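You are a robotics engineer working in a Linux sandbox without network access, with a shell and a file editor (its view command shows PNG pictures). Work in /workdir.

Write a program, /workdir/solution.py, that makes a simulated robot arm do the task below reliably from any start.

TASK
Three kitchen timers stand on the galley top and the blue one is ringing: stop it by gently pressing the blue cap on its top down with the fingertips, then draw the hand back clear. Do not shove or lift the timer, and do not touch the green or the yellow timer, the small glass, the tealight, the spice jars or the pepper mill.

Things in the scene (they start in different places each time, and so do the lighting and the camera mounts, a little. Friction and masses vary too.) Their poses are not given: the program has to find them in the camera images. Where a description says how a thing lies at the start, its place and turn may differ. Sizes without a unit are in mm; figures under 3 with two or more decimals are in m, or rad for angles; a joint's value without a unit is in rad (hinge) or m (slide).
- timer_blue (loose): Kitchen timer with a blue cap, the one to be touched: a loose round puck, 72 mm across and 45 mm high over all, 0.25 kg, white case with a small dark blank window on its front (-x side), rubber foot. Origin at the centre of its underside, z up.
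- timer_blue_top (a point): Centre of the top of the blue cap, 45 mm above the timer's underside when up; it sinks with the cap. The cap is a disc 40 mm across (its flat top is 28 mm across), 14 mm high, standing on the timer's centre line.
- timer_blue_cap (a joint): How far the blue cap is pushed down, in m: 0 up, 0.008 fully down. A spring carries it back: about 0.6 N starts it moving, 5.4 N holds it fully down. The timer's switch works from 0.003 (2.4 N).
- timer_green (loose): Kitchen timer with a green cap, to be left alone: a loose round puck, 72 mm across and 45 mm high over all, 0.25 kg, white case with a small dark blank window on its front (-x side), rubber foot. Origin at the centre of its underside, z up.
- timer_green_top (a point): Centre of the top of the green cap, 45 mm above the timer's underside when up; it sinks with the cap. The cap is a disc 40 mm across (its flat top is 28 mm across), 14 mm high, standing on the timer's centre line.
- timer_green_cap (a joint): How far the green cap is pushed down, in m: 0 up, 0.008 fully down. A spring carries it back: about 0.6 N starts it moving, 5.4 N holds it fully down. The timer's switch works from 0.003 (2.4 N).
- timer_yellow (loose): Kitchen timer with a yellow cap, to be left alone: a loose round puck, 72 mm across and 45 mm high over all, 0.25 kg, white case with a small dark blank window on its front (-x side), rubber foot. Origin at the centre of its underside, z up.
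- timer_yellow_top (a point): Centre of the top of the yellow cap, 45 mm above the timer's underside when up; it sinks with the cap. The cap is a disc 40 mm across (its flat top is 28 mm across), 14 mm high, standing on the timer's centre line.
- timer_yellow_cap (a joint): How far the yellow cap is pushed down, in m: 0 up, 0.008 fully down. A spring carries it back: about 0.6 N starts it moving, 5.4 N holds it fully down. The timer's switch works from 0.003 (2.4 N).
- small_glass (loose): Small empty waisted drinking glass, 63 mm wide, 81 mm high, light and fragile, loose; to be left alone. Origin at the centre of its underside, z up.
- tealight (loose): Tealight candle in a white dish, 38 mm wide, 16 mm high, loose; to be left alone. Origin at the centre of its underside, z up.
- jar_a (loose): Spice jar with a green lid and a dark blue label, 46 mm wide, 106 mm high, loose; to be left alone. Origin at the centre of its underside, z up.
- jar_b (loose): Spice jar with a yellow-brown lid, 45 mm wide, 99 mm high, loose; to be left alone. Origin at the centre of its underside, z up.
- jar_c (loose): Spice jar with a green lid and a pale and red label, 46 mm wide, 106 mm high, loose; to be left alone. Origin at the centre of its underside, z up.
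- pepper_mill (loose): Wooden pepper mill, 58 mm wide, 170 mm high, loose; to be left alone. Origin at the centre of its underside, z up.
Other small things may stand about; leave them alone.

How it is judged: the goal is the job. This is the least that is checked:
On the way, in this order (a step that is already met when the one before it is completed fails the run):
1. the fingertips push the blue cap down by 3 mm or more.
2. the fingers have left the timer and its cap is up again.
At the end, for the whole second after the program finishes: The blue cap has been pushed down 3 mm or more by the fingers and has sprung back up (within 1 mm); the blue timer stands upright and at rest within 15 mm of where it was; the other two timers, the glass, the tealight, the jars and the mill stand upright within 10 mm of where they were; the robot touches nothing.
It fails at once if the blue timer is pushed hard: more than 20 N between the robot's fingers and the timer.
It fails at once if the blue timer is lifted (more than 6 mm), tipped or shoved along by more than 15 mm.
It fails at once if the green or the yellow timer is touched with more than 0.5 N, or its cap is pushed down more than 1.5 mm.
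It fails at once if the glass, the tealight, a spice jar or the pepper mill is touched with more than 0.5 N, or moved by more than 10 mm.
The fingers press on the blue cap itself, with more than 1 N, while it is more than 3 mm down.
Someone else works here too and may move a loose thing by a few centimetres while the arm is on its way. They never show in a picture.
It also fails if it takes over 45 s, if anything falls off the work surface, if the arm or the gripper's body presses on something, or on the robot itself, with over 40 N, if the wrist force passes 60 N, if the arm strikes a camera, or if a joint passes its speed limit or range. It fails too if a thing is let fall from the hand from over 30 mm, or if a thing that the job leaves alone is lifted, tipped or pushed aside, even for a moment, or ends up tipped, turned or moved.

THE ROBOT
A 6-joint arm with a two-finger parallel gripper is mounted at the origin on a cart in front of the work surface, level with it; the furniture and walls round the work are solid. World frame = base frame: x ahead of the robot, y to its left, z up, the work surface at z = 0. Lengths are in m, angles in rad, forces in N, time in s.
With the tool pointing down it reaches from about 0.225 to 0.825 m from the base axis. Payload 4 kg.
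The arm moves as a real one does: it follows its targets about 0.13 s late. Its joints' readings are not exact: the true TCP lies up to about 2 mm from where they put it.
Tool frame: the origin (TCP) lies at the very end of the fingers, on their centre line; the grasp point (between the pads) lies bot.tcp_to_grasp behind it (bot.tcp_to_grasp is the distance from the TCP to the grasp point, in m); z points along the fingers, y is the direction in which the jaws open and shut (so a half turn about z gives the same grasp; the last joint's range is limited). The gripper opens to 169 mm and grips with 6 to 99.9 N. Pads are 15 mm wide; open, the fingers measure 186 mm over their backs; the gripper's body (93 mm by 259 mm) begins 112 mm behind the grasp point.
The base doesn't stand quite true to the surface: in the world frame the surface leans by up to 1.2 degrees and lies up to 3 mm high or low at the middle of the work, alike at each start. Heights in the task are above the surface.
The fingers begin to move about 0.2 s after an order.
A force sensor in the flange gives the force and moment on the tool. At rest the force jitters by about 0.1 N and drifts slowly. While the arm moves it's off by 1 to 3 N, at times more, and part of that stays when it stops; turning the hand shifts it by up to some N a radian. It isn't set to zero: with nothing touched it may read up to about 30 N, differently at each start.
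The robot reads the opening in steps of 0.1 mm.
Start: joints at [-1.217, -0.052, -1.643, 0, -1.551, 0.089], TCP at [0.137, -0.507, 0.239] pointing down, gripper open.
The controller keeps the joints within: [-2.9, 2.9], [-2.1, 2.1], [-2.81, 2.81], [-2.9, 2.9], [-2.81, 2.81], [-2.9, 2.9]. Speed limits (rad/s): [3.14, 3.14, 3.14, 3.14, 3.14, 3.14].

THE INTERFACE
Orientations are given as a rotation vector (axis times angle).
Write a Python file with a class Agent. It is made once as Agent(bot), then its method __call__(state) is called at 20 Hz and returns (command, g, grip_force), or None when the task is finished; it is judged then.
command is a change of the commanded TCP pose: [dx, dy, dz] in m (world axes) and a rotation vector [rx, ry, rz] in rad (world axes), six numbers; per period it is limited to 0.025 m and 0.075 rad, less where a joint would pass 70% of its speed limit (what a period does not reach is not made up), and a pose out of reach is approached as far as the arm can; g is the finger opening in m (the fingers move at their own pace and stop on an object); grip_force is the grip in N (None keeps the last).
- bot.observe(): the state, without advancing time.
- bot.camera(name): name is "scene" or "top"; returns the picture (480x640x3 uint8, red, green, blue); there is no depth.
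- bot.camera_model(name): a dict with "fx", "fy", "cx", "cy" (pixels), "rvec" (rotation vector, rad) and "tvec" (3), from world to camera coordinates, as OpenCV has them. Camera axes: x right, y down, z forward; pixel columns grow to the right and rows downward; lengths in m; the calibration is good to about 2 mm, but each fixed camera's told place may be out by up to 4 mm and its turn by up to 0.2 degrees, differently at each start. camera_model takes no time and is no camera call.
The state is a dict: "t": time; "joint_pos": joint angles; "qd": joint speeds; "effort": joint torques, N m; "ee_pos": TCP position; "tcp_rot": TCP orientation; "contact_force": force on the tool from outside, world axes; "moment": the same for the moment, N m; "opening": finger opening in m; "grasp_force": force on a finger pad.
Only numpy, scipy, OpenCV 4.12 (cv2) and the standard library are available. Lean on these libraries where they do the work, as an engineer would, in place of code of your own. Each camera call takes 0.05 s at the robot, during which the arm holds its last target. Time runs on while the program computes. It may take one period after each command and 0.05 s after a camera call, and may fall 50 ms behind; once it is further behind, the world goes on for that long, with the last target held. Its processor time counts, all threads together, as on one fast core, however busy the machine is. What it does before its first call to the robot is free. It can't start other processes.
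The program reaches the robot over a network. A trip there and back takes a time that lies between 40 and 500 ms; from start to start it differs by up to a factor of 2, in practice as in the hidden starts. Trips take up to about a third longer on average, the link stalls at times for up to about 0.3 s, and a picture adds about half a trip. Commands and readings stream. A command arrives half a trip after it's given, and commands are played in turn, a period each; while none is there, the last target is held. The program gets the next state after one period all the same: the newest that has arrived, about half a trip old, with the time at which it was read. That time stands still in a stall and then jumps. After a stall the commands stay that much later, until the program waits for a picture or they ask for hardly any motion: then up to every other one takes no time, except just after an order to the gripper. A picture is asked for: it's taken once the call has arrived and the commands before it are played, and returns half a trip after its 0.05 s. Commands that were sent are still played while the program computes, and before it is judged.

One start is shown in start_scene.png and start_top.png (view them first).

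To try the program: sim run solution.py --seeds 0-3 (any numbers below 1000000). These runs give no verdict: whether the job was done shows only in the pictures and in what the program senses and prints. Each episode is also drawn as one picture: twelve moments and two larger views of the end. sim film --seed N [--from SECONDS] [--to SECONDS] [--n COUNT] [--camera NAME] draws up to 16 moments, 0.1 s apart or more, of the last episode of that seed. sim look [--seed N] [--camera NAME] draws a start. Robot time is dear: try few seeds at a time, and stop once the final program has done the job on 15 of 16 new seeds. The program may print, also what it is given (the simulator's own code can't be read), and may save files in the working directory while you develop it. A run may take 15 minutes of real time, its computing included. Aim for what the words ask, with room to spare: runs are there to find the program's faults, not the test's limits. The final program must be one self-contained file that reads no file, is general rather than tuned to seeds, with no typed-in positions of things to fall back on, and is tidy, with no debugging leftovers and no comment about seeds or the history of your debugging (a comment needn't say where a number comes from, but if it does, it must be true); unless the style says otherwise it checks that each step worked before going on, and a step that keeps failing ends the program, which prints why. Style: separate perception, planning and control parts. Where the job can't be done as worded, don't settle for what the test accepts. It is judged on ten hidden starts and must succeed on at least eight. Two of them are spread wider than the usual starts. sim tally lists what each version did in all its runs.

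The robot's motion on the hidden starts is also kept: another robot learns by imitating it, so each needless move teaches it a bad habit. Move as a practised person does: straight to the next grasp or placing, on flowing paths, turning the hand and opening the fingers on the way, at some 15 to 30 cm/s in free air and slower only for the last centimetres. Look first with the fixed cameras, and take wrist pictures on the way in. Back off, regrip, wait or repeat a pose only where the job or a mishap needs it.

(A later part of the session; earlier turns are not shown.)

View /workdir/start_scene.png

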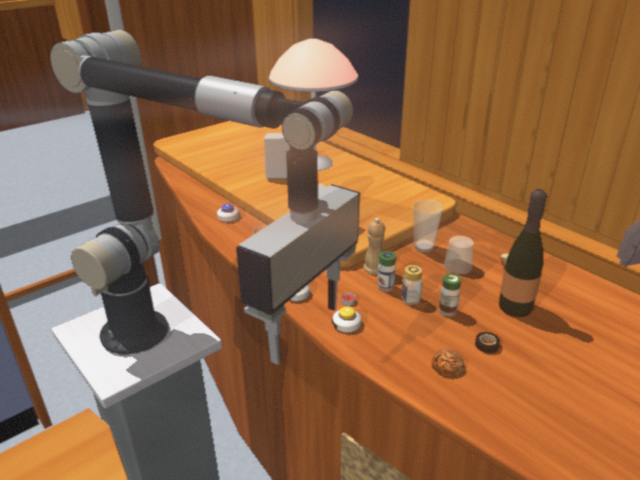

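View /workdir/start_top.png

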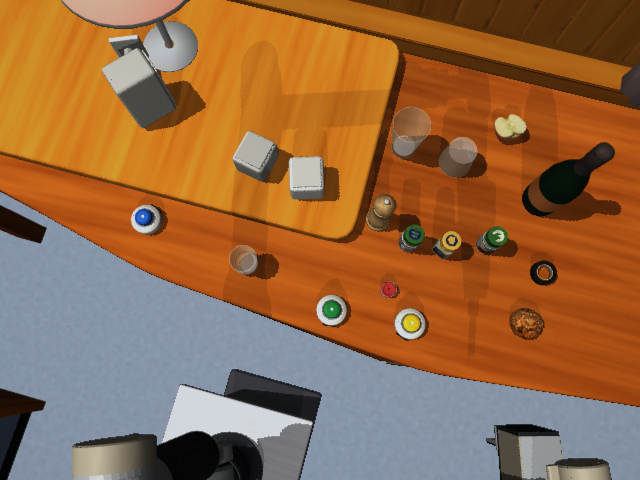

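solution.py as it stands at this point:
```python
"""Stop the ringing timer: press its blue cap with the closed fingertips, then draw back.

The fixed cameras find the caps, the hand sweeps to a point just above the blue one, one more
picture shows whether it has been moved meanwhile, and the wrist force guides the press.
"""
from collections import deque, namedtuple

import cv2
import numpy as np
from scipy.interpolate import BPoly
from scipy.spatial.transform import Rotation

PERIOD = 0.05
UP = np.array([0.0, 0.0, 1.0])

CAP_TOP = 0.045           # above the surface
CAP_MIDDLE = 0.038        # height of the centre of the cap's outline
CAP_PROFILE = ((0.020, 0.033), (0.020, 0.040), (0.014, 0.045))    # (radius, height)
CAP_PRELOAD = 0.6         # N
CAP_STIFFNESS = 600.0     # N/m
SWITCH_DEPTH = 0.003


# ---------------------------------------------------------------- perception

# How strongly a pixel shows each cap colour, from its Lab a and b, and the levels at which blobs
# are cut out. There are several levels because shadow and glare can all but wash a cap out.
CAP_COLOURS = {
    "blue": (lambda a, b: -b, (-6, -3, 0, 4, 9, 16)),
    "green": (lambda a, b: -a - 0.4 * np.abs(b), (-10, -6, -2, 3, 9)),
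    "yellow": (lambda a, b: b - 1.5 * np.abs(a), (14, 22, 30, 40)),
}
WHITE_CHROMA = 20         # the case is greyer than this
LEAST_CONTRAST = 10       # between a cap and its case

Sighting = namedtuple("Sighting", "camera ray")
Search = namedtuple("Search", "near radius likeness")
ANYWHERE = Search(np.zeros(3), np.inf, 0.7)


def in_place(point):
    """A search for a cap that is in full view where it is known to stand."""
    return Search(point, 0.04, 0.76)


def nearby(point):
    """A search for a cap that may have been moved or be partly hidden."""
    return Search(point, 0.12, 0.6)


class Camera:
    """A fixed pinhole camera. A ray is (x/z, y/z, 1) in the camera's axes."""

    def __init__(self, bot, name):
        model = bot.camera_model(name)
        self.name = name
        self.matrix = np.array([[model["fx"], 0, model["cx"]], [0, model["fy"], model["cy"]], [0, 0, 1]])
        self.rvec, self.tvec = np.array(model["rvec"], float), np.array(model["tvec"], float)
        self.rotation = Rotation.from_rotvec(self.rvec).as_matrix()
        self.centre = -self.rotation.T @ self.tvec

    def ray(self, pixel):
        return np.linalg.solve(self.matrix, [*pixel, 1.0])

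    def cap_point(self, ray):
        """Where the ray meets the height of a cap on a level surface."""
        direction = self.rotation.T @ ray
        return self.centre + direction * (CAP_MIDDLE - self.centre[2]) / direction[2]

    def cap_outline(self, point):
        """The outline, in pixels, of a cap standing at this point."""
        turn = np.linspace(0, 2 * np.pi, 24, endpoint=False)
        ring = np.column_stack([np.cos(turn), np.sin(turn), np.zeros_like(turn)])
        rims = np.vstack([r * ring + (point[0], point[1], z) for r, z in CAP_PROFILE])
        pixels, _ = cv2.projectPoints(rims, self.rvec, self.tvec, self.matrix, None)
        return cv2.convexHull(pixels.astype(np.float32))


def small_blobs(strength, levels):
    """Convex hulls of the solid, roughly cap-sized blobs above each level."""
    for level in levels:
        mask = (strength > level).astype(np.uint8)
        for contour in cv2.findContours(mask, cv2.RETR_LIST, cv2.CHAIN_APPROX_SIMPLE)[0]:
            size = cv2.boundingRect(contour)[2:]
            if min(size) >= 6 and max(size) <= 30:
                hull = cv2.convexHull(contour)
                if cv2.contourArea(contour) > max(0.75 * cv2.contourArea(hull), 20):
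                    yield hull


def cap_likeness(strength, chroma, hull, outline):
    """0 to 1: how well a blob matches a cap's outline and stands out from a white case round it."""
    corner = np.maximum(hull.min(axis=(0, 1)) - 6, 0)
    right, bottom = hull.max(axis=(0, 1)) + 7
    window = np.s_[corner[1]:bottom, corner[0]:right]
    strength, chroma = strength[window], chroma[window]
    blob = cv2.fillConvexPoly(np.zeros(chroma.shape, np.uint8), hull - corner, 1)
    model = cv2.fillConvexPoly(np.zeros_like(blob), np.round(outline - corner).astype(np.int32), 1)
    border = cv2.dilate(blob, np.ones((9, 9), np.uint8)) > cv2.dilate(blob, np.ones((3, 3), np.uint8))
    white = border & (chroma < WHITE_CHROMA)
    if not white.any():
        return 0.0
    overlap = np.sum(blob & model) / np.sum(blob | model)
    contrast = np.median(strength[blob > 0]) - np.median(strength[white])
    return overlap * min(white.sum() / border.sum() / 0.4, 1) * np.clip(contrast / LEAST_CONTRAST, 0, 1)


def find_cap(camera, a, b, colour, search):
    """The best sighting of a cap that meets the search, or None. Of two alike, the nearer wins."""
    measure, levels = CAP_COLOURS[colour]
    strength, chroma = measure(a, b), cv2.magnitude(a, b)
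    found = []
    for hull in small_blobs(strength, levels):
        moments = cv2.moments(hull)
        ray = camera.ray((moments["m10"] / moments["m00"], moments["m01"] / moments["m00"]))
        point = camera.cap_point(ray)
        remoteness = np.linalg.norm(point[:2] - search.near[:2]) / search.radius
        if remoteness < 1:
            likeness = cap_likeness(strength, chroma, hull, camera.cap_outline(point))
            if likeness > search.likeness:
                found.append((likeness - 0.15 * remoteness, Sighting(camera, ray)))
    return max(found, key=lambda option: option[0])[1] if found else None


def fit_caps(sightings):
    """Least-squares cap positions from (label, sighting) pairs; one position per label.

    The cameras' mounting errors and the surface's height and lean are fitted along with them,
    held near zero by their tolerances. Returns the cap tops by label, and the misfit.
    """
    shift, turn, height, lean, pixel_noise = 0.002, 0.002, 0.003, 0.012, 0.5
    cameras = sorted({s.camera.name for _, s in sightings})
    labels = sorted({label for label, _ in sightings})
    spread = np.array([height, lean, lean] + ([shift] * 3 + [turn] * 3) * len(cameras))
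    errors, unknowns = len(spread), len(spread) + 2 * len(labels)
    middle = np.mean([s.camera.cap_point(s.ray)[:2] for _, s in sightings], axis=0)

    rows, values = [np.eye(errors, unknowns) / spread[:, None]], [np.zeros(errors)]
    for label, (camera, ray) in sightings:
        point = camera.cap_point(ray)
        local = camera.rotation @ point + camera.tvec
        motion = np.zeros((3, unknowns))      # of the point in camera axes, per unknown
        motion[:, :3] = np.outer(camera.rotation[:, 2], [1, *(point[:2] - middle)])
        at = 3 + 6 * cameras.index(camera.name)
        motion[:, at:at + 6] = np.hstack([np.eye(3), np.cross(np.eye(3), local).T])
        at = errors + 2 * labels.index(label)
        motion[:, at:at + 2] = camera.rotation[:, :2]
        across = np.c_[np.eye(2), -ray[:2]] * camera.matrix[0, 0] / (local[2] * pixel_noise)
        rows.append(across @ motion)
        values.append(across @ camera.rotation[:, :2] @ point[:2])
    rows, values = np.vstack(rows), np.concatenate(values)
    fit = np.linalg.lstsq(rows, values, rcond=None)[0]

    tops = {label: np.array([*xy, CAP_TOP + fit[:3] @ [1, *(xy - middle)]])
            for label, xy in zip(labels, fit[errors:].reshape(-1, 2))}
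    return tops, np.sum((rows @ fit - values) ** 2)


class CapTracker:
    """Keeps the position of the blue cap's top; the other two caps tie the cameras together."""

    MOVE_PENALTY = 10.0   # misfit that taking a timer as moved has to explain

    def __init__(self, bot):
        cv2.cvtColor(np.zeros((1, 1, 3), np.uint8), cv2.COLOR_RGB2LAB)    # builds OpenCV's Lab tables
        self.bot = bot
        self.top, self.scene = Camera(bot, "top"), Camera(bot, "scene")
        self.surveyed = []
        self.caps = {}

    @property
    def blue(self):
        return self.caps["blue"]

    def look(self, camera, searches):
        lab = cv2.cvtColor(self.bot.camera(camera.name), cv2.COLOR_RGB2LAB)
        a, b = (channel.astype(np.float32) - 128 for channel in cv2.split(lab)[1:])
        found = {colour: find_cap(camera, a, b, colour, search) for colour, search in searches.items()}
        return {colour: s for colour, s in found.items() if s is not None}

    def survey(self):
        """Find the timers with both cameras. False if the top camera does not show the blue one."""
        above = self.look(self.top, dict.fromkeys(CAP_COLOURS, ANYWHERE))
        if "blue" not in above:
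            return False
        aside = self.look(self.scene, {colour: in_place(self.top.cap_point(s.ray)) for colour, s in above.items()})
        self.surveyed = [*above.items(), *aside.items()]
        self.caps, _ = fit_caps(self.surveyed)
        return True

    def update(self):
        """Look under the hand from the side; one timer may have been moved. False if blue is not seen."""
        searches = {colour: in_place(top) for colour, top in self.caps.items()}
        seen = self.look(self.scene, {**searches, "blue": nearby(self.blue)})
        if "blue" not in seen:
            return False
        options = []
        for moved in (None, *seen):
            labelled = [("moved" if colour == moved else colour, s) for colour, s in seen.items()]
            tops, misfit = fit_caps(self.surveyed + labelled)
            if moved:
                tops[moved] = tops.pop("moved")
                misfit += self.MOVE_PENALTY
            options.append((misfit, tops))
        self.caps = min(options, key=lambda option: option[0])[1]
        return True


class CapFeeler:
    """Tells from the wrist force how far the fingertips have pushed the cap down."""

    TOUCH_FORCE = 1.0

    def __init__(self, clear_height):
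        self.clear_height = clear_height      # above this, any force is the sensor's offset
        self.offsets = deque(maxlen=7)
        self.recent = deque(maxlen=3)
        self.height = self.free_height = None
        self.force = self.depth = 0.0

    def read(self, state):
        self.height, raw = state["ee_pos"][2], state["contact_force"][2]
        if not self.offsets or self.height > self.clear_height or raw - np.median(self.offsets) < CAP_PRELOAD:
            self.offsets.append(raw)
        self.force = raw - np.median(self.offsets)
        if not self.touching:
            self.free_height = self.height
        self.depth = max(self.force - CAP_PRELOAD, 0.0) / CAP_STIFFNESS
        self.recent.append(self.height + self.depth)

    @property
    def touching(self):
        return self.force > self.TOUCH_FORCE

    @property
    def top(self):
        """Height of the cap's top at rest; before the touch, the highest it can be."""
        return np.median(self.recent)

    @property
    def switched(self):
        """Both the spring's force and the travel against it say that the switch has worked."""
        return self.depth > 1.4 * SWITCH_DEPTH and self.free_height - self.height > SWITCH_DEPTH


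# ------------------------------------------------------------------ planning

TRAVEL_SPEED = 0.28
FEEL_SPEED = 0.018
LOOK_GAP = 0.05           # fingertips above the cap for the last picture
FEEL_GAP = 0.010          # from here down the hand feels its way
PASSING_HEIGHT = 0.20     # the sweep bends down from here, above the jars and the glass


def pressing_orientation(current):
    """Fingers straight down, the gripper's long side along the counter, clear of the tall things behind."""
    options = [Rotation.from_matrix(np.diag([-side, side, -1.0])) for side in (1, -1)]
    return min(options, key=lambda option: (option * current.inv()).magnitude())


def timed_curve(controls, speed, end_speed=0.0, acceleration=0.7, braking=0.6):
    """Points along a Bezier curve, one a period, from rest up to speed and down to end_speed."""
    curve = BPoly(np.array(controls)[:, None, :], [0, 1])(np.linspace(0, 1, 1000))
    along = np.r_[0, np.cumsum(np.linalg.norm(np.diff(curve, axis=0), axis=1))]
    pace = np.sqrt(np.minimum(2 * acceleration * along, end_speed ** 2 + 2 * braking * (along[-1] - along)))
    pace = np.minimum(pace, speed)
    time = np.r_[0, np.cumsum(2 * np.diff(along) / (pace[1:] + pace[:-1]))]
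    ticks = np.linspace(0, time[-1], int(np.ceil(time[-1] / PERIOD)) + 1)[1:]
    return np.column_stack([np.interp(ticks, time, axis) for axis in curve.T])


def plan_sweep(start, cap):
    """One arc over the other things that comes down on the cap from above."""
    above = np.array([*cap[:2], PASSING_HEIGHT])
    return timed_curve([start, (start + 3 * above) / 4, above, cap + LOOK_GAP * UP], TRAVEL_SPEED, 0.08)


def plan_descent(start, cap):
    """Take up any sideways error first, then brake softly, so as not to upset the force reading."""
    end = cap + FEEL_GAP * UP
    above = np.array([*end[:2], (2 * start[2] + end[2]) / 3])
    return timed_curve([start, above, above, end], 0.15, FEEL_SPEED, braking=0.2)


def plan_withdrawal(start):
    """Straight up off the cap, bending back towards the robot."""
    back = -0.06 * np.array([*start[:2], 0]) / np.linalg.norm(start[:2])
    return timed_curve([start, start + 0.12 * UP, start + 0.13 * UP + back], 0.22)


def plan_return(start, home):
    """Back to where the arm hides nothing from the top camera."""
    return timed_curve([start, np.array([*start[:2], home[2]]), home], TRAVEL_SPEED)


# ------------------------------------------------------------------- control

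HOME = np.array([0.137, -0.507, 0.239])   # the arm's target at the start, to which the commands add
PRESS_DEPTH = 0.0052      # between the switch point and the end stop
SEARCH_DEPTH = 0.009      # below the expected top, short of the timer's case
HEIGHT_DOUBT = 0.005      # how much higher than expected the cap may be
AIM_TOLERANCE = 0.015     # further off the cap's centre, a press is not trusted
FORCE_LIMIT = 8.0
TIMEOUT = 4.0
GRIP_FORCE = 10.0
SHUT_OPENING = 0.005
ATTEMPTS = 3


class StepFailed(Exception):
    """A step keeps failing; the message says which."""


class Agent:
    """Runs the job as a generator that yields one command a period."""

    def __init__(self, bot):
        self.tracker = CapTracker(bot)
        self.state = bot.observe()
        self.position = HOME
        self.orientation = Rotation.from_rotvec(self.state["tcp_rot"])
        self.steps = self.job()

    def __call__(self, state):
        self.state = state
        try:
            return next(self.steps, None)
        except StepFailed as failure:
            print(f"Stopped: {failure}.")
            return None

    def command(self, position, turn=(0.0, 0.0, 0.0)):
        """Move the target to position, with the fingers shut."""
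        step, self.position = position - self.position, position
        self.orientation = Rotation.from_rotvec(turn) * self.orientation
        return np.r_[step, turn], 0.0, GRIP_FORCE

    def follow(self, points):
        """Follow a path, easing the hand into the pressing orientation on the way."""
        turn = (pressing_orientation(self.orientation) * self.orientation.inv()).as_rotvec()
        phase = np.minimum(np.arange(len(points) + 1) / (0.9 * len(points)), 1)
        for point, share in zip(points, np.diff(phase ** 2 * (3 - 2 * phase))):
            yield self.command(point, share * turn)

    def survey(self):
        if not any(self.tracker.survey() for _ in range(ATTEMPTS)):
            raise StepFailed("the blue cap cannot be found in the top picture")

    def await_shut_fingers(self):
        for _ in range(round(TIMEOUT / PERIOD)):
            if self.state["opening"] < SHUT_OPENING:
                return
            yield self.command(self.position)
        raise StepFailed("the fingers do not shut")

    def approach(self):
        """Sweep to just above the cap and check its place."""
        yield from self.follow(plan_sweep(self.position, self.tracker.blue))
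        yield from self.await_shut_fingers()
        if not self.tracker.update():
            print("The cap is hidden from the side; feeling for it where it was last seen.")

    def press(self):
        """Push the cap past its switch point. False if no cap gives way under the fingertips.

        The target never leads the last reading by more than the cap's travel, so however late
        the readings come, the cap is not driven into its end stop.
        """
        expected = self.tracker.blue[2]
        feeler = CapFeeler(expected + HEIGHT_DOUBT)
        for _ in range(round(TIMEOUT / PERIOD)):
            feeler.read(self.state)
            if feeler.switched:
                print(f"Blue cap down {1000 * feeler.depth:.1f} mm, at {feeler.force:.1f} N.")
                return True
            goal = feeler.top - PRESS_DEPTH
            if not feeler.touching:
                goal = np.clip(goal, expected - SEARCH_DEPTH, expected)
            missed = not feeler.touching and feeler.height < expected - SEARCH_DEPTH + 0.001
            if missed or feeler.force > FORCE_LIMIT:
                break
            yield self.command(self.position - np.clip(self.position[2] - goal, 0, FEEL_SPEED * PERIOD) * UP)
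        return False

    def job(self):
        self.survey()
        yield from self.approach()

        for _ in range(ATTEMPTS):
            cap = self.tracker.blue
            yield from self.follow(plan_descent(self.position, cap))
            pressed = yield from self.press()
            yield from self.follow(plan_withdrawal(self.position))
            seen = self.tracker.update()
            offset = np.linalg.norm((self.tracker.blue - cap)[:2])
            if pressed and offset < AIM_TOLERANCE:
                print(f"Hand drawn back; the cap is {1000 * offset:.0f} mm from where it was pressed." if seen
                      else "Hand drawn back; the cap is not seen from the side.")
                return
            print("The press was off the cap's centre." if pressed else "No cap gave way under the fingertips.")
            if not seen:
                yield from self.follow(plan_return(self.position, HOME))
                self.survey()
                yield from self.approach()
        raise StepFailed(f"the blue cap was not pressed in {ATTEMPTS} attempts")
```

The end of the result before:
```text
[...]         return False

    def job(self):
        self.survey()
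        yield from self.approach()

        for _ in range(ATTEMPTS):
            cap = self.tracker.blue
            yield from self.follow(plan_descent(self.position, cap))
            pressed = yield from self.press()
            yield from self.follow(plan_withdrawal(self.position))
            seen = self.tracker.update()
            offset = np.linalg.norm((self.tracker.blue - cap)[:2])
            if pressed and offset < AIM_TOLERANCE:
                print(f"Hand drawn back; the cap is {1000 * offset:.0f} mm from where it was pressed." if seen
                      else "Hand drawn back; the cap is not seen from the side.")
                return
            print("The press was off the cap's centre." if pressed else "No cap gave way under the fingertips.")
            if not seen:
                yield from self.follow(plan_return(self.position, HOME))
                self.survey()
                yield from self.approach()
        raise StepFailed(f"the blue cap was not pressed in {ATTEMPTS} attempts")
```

```bash
cd /workdir; python3 - <<'E'
s=open('solution.py').read()
a='''        The target never leads the last reading by more than the cap's travel, so however late
        the readings come, the cap is not driven into its end stop.'''
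assert a in s
s=s.replace(a,'''        Below the expected top, the target leads the last reading by less than the cap's travel,
        so late readings slow the press down rather than drive the cap into its end stop.''')
open('solution.py','w').write(s)
E
sim run solution.py --seeds 100-107
```

```text
seed 100: ran (6.82 s)
  peaks (forces smoothed over 0.04 s; joint_speed as a share of its limit): {'wrist_N': 4.07, 'joint_speed': 0.24}
  printed:
    Blue cap down 4.3 mm, at 3.2 N.
    Hand drawn back; the cap is 0 mm from where it was pressed.
seed 101: ran (8.32 s)
  peaks (forces smoothed over 0.04 s; joint_speed as a share of its limit): {'wrist_N': 4.09, 'joint_speed': 0.25}
  printed:
    Blue cap down 4.6 mm, at 3.4 N.
    Hand drawn back; the cap is 0 mm from where it was pressed.
seed 102: ran (7.38 s)
  peaks (forces smoothed over 0.04 s; joint_speed as a share of its limit): {'wrist_N': 4.22, 'joint_speed': 0.22}
  printed:
    Blue cap down 4.2 mm, at 3.1 N.
    Hand drawn back; the cap is 0 mm from where it was pressed.
seed 103: ran (8.74 s)
  peaks (forces smoothed over 0.04 s; joint_speed as a share of its limit): {'wrist_N': 3.69, 'joint_speed': 0.28}
  printed:
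    Blue cap down 4.3 mm, at 3.2 N.
    Hand drawn back; the cap is 0 mm from where it was pressed.
seed 104: ran (7.11 s)
  peaks (forces smoothed over 0.04 s; joint_speed as a share of its limit): {'wrist_N': 4.12, 'joint_speed': 0.19}
  printed:
    Blue cap down 4.9 mm, at 3.5 N.
    Hand drawn back; the cap is 0 mm from where it was pressed.
seed 105: ran (7.58 s)
  peaks (forces smoothed over 0.04 s; joint_speed as a share of its limit): {'wrist_N': 4.09, 'joint_speed': 0.2}
  printed:
    Blue cap down 4.4 mm, at 3.2 N.
    Hand drawn back; the cap is 0 mm from where it was pressed.
seed 106: ran (8.07 s)
  peaks (forces smoothed over 0.04 s; joint_speed as a share of its limit): {'wrist_N': 4.14, 'joint_speed': 0.21}
  printed:
    Blue cap down 4.7 mm, at 3.4 N.
    Hand drawn back; the cap is 0 mm from where it was pressed.
seed 107: ran (8.57 s, 0.06 s of it while the program computed)
  peaks (forces smoothed over 0.04 s; joint_speed as a share of its limit): {'wrist_N': 4.48, 'joint_speed': 0.27}
  printed:
    Blue cap down 5.1 mm, at 3.7 N.
    Hand drawn back; the cap is 0 mm from where it was pressed.
seed 100 drawn, picture: /workdir/pics/film_26_100.png
seed 101 drawn, picture: /workdir/pics/film_26_101.png
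seed 102 drawn, picture: /workdir/pics/film_26_102.png
seed 103 drawn, picture: /workdir/pics/film_26_103.png
seed 104 drawn, picture: /workdir/pics/film_26_104.png
seed 105 drawn, picture: /workdir/pics/film_26_105.png
seed 106 drawn, picture: /workdir/pics/film_26_106.png
seed 107 drawn, picture: /workdir/pics/film_26_107.png
8 run
```

```bash
cd /workdir; sim run solution.py --seeds 108-115; sim tally
```

```text
seed 108: ran (7.85 s, 0.05 s of it while the program computed)
  peaks (forces smoothed over 0.04 s; joint_speed as a share of its limit): {'wrist_N': 3.94, 'joint_speed': 0.25}
  printed:
    Blue cap down 4.3 mm, at 3.2 N.
    Hand drawn back; the cap is 0 mm from where it was pressed.
seed 109: ran (8.93 s)
  peaks (forces smoothed over 0.04 s; joint_speed as a share of its limit): {'wrist_N': 3.65, 'joint_speed': 0.28}
  printed:
    Blue cap down 4.7 mm, at 3.4 N.
    Hand drawn back; the cap is 0 mm from where it was pressed.
seed 110: ran (8.51 s)
  peaks (forces smoothed over 0.04 s; joint_speed as a share of its limit): {'wrist_N': 3.85, 'joint_speed': 0.3}
  printed:
    Blue cap down 4.9 mm, at 3.5 N.
    Hand drawn back; the cap is 0 mm from where it was pressed.
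seed 111: ran (8.31 s)
  peaks (forces smoothed over 0.04 s; joint_speed as a share of its limit): {'wrist_N': 4.17, 'joint_speed': 0.25}
  printed:
    Blue cap down 4.2 mm, at 3.1 N.
    Hand drawn back; the cap is 1 mm from where it was pressed.
seed 112: ran (6.55 s)
  peaks (forces smoothed over 0.04 s; joint_speed as a share of its limit): {'wrist_N': 4.06, 'joint_speed': 0.2}
  printed:
    Blue cap down 4.3 mm, at 3.2 N.
    Hand drawn back; the cap is 0 mm from where it was pressed.
seed 113: ran (7.79 s)
  peaks (forces smoothed over 0.04 s; joint_speed as a share of its limit): {'wrist_N': 3.94, 'joint_speed': 0.22}
  printed:
    Blue cap down 4.2 mm, at 3.1 N.
    Hand drawn back; the cap is 0 mm from where it was pressed.
seed 114: ran (7.99 s)
  peaks (forces smoothed over 0.04 s; joint_speed as a share of its limit): {'wrist_N': 4.13, 'joint_speed': 0.21}
  printed:
    Blue cap down 4.6 mm, at 3.4 N.
    Hand drawn back; the cap is 0 mm from where it was pressed.
seed 115: ran (7.38 s)
  peaks (forces smoothed over 0.04 s; joint_speed as a share of its limit): {'wrist_N': 3.92, 'joint_speed': 0.2}
  printed:
    Blue cap down 4.6 mm, at 3.4 N.
    Hand drawn back; the cap is 1 mm from where it was pressed.
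seed 108 drawn, picture: /workdir/pics/film_34_108.png
seed 109 drawn, picture: /workdir/pics/film_34_109.png
seed 110 drawn, picture: /workdir/pics/film_34_110.png
seed 111 drawn, picture: /workdir/pics/film_34_111.png
seed 112 drawn, picture: /workdir/pics/film_34_112.png
seed 113 drawn, picture: /workdir/pics/film_34_113.png
seed 114 drawn, picture: /workdir/pics/film_34_114.png
seed 115 drawn, picture: /workdir/pics/film_34_115.png
8 run
version 1, probe.py: 2 runs, on seeds 0-1; peak wrist force 0 N, highest fall 0 mm, largest shift of a thing to be left alone 0 mm
version 2, dev.py: 3 runs, on seeds 0-2; peak wrist force 4 N, highest fall 0 mm, largest shift of a thing to be left alone 1 mm
version 3, dev.py: 4 runs, on seeds 3-6; peak wrist force 5 N, highest fall 0 mm, largest shift of a thing to be left alone 1 mm
version 4, dev.py: 6 runs, on seeds 7-12; peak wrist force 5 N, highest fall 0 mm, largest shift of a thing to be left alone 2 mm
version 5, dev_a.py: 2 runs, on seeds 13-14; peak wrist force 4 N, highest fall 0 mm, largest shift of a thing to be left alone 2 mm
version 6, dev_b.py: 1 runs, on seeds 15; peak wrist force 4 N, highest fall 0 mm, largest shift of a thing to be left alone 0 mm
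version 7, solution.py as it stands: 16 runs, on seeds 100-115; peak wrist force 4 N, highest fall 0 mm, largest shift of a thing to be left alone 2 mm
```

```bash
cd /workdir; python3 -c "
import pickle,glob,cv2,numpy as np
out=[]
for k in ['1602','17365','21330','31874','48307','26712','39999','16687']:
  L,P=pickle.load(open(glob.glob('old/r*_'+k+'.pkl')[0],'rb'))
  a,b=[cv2.GaussianBlur(P[i][2],(3,3),0)[170:400,290:600].astype(int) for i in (1,-1)]
  out.append(np.clip(128+4*(a-b),0,255).astype(np.uint8))
cv2.imwrite('m0.png',cv2.resize(np.vstack([np.hstack(out[:4]),np.hstack(out[4:])]),None,fx=1.5,fy=1.5))
im=[cv2.resize(cv2.imread(glob.glob(f'pics/film_*_{s}.png')[0])[675:,600:][100:380,150:550],None,fx=1.2,fy=1.2) for s in range(100,116)]
cv2.imwrite('m1.png',np.vstack([np.hstack(im[4*k:4*k+4]) for k in range(4)]))"; sim film --seed 112 --from 1.5 --to 5.5 --n 12
```

View /workdir/m0.png

View /workdir/m1.png

```text
picture: /workdir/pics/part_0_112.png
```

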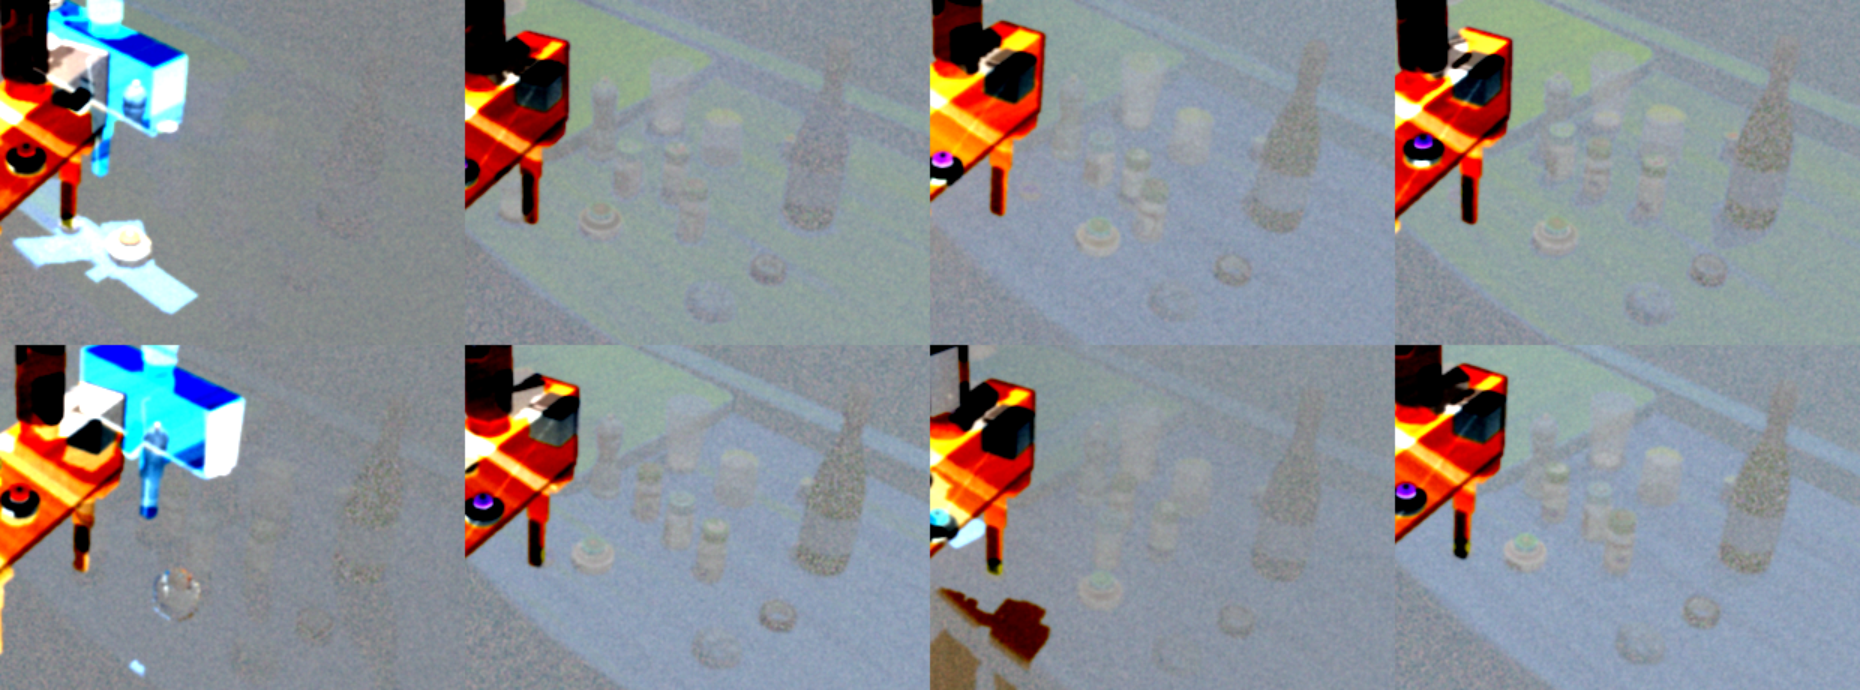

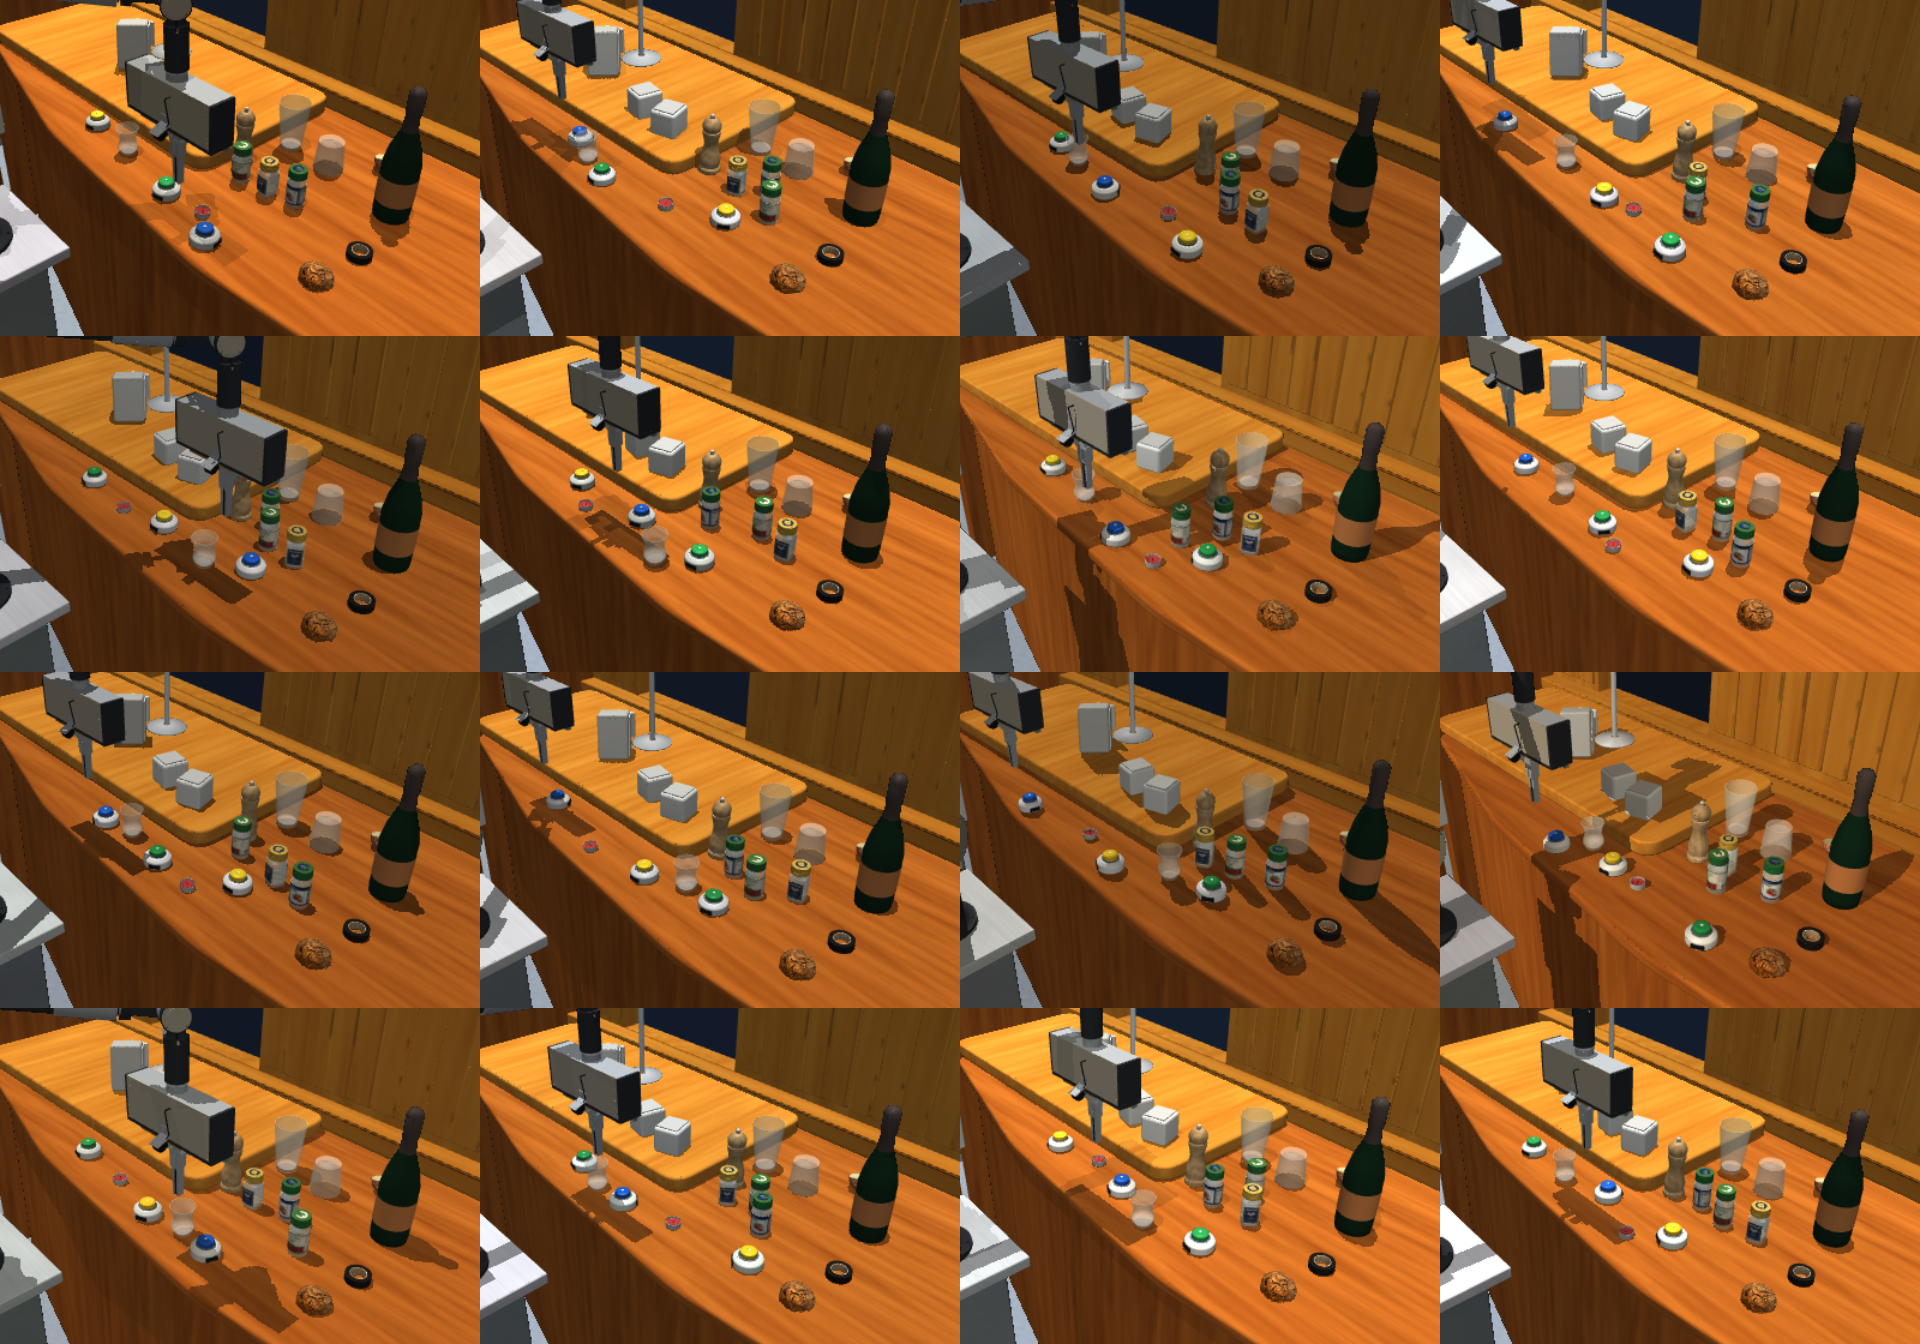

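```bash
cd /workdir; python3 -c "
import pickle,glob,cv2,numpy as np
out=[]
for k in ['1602','17365','21330','31874','48307','26712','39999','16687']:
  L,P=pickle.load(open(glob.glob('old/r*_'+k+'.pkl')[0],'rb'))
  a,b=[cv2.GaussianBlur(P[i][2],(3,3),0)[200:350,220:420].astype(int) for i in (2,-1)]
  out.append(np.vstack([P[-1][2][200:350,220:420,::-1],np.clip(128+5*(a-b),0,255).astype(np.uint8)]))
cv2.imwrite('m0.png',cv2.resize(np.vstack([np.hstack(out[:4]),np.hstack(out[4:])]),None,fx=2.3,fy=2.3))"
```

View /workdir/m0.png

View /workdir/pics/part_0_112.png

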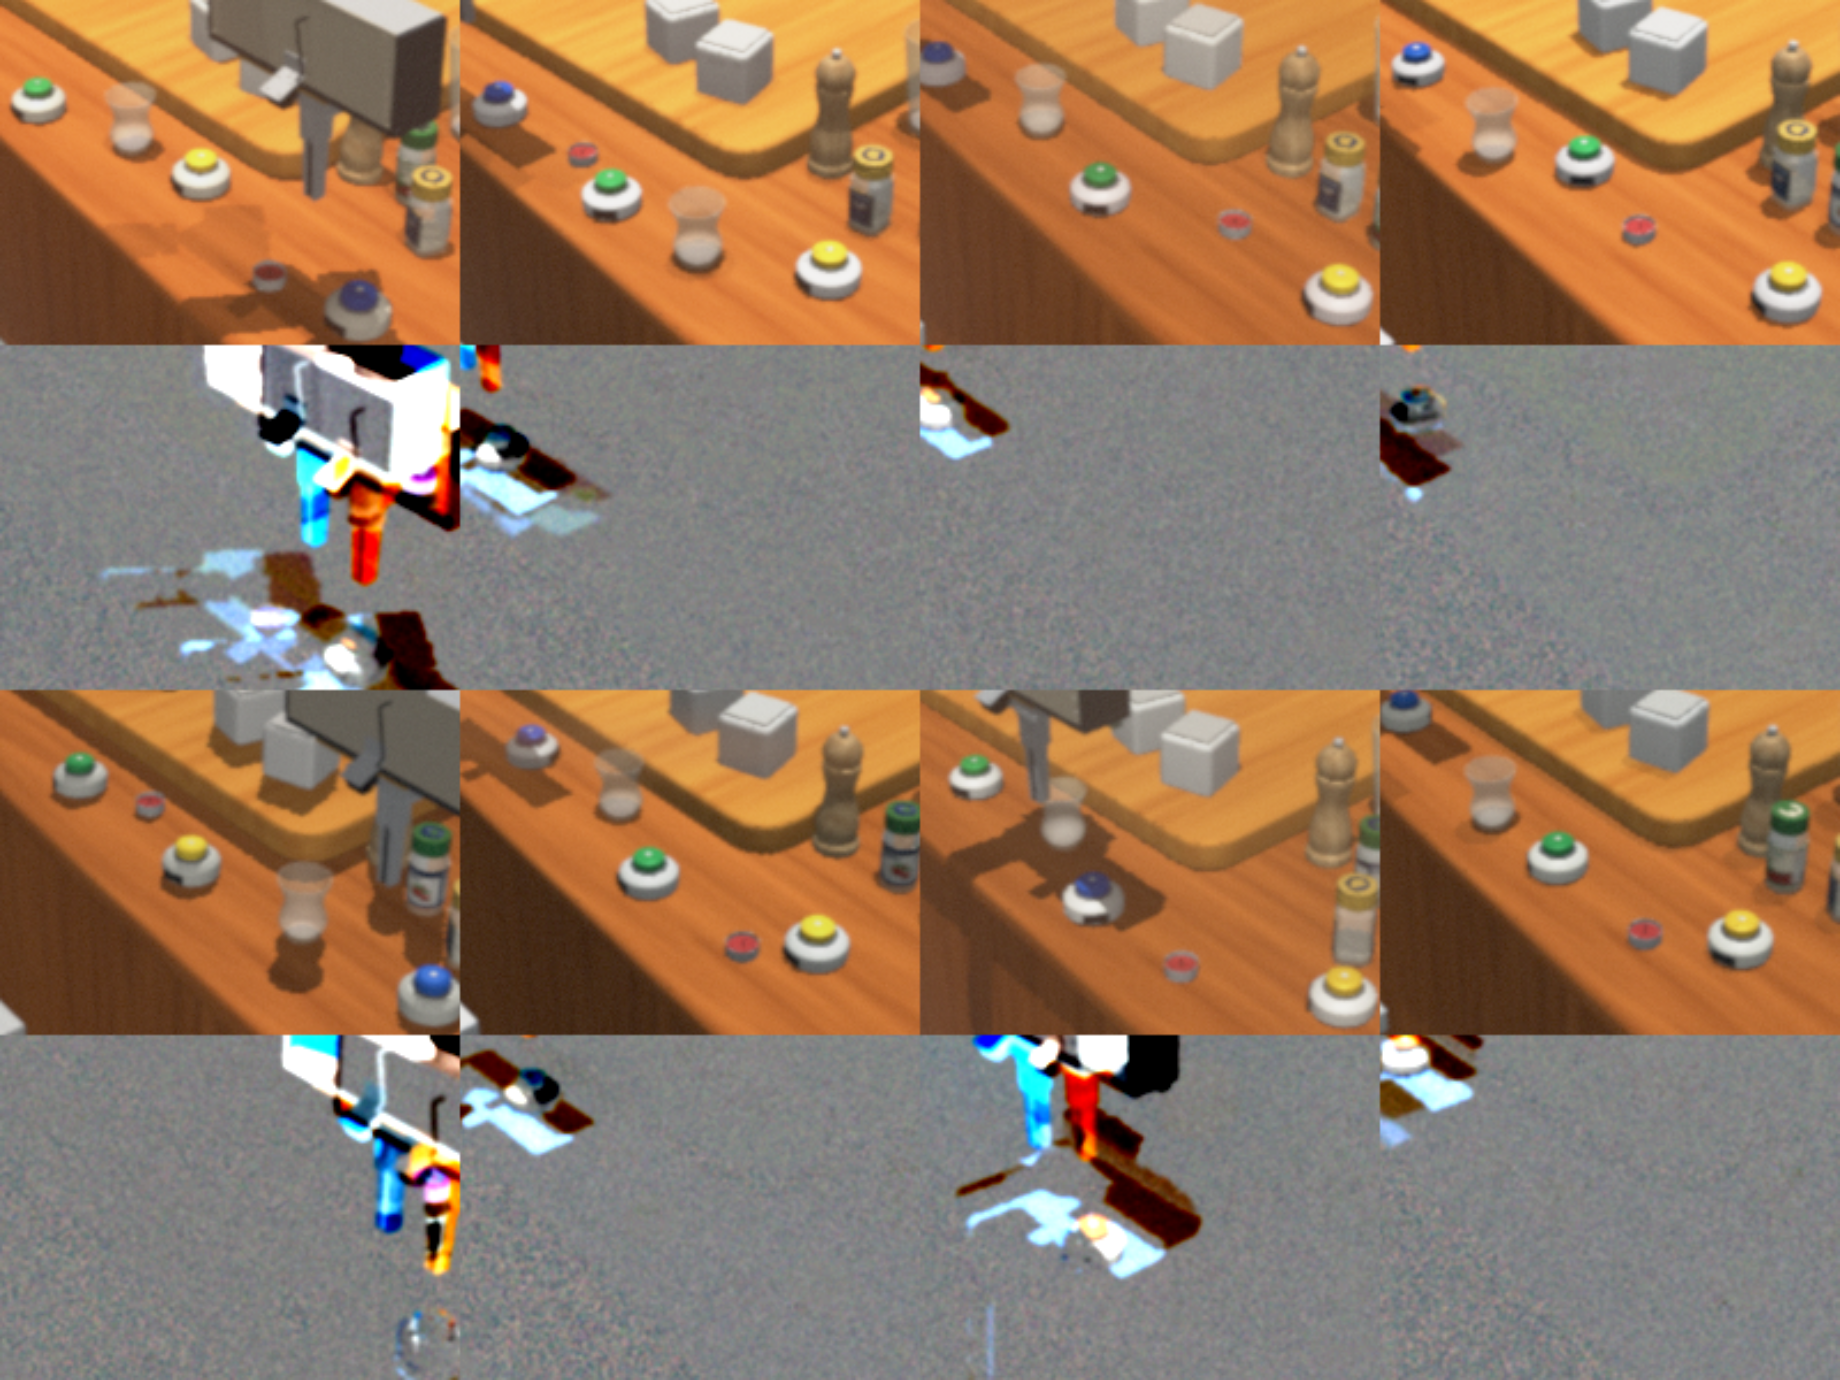

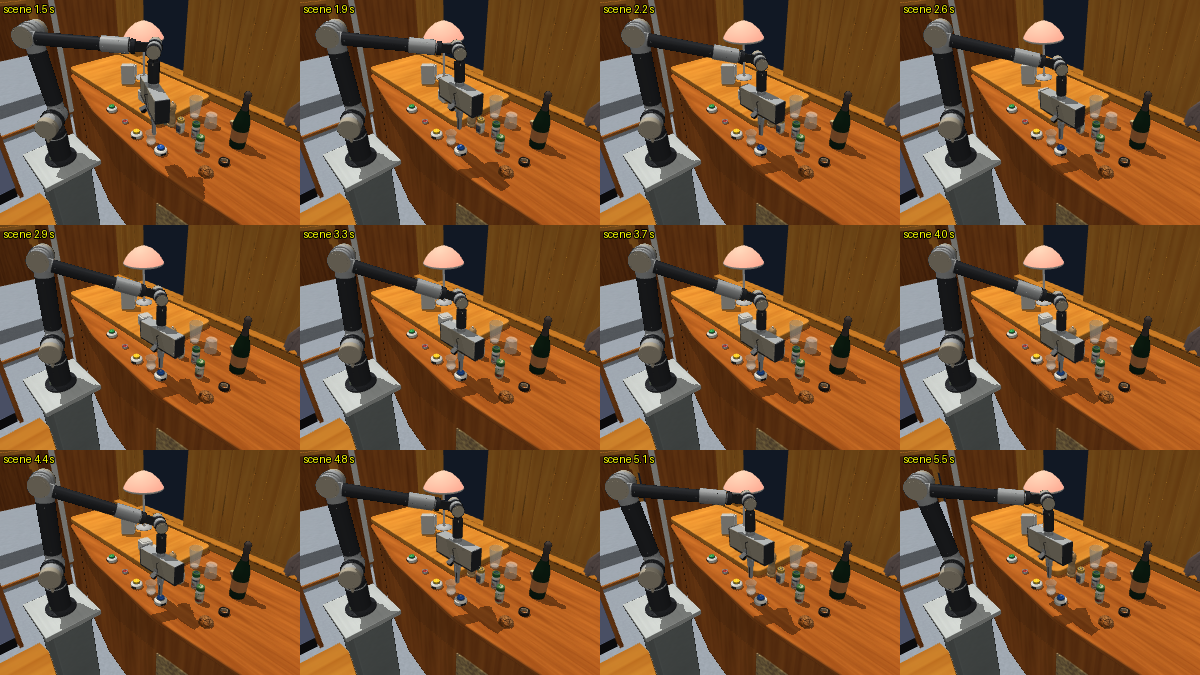

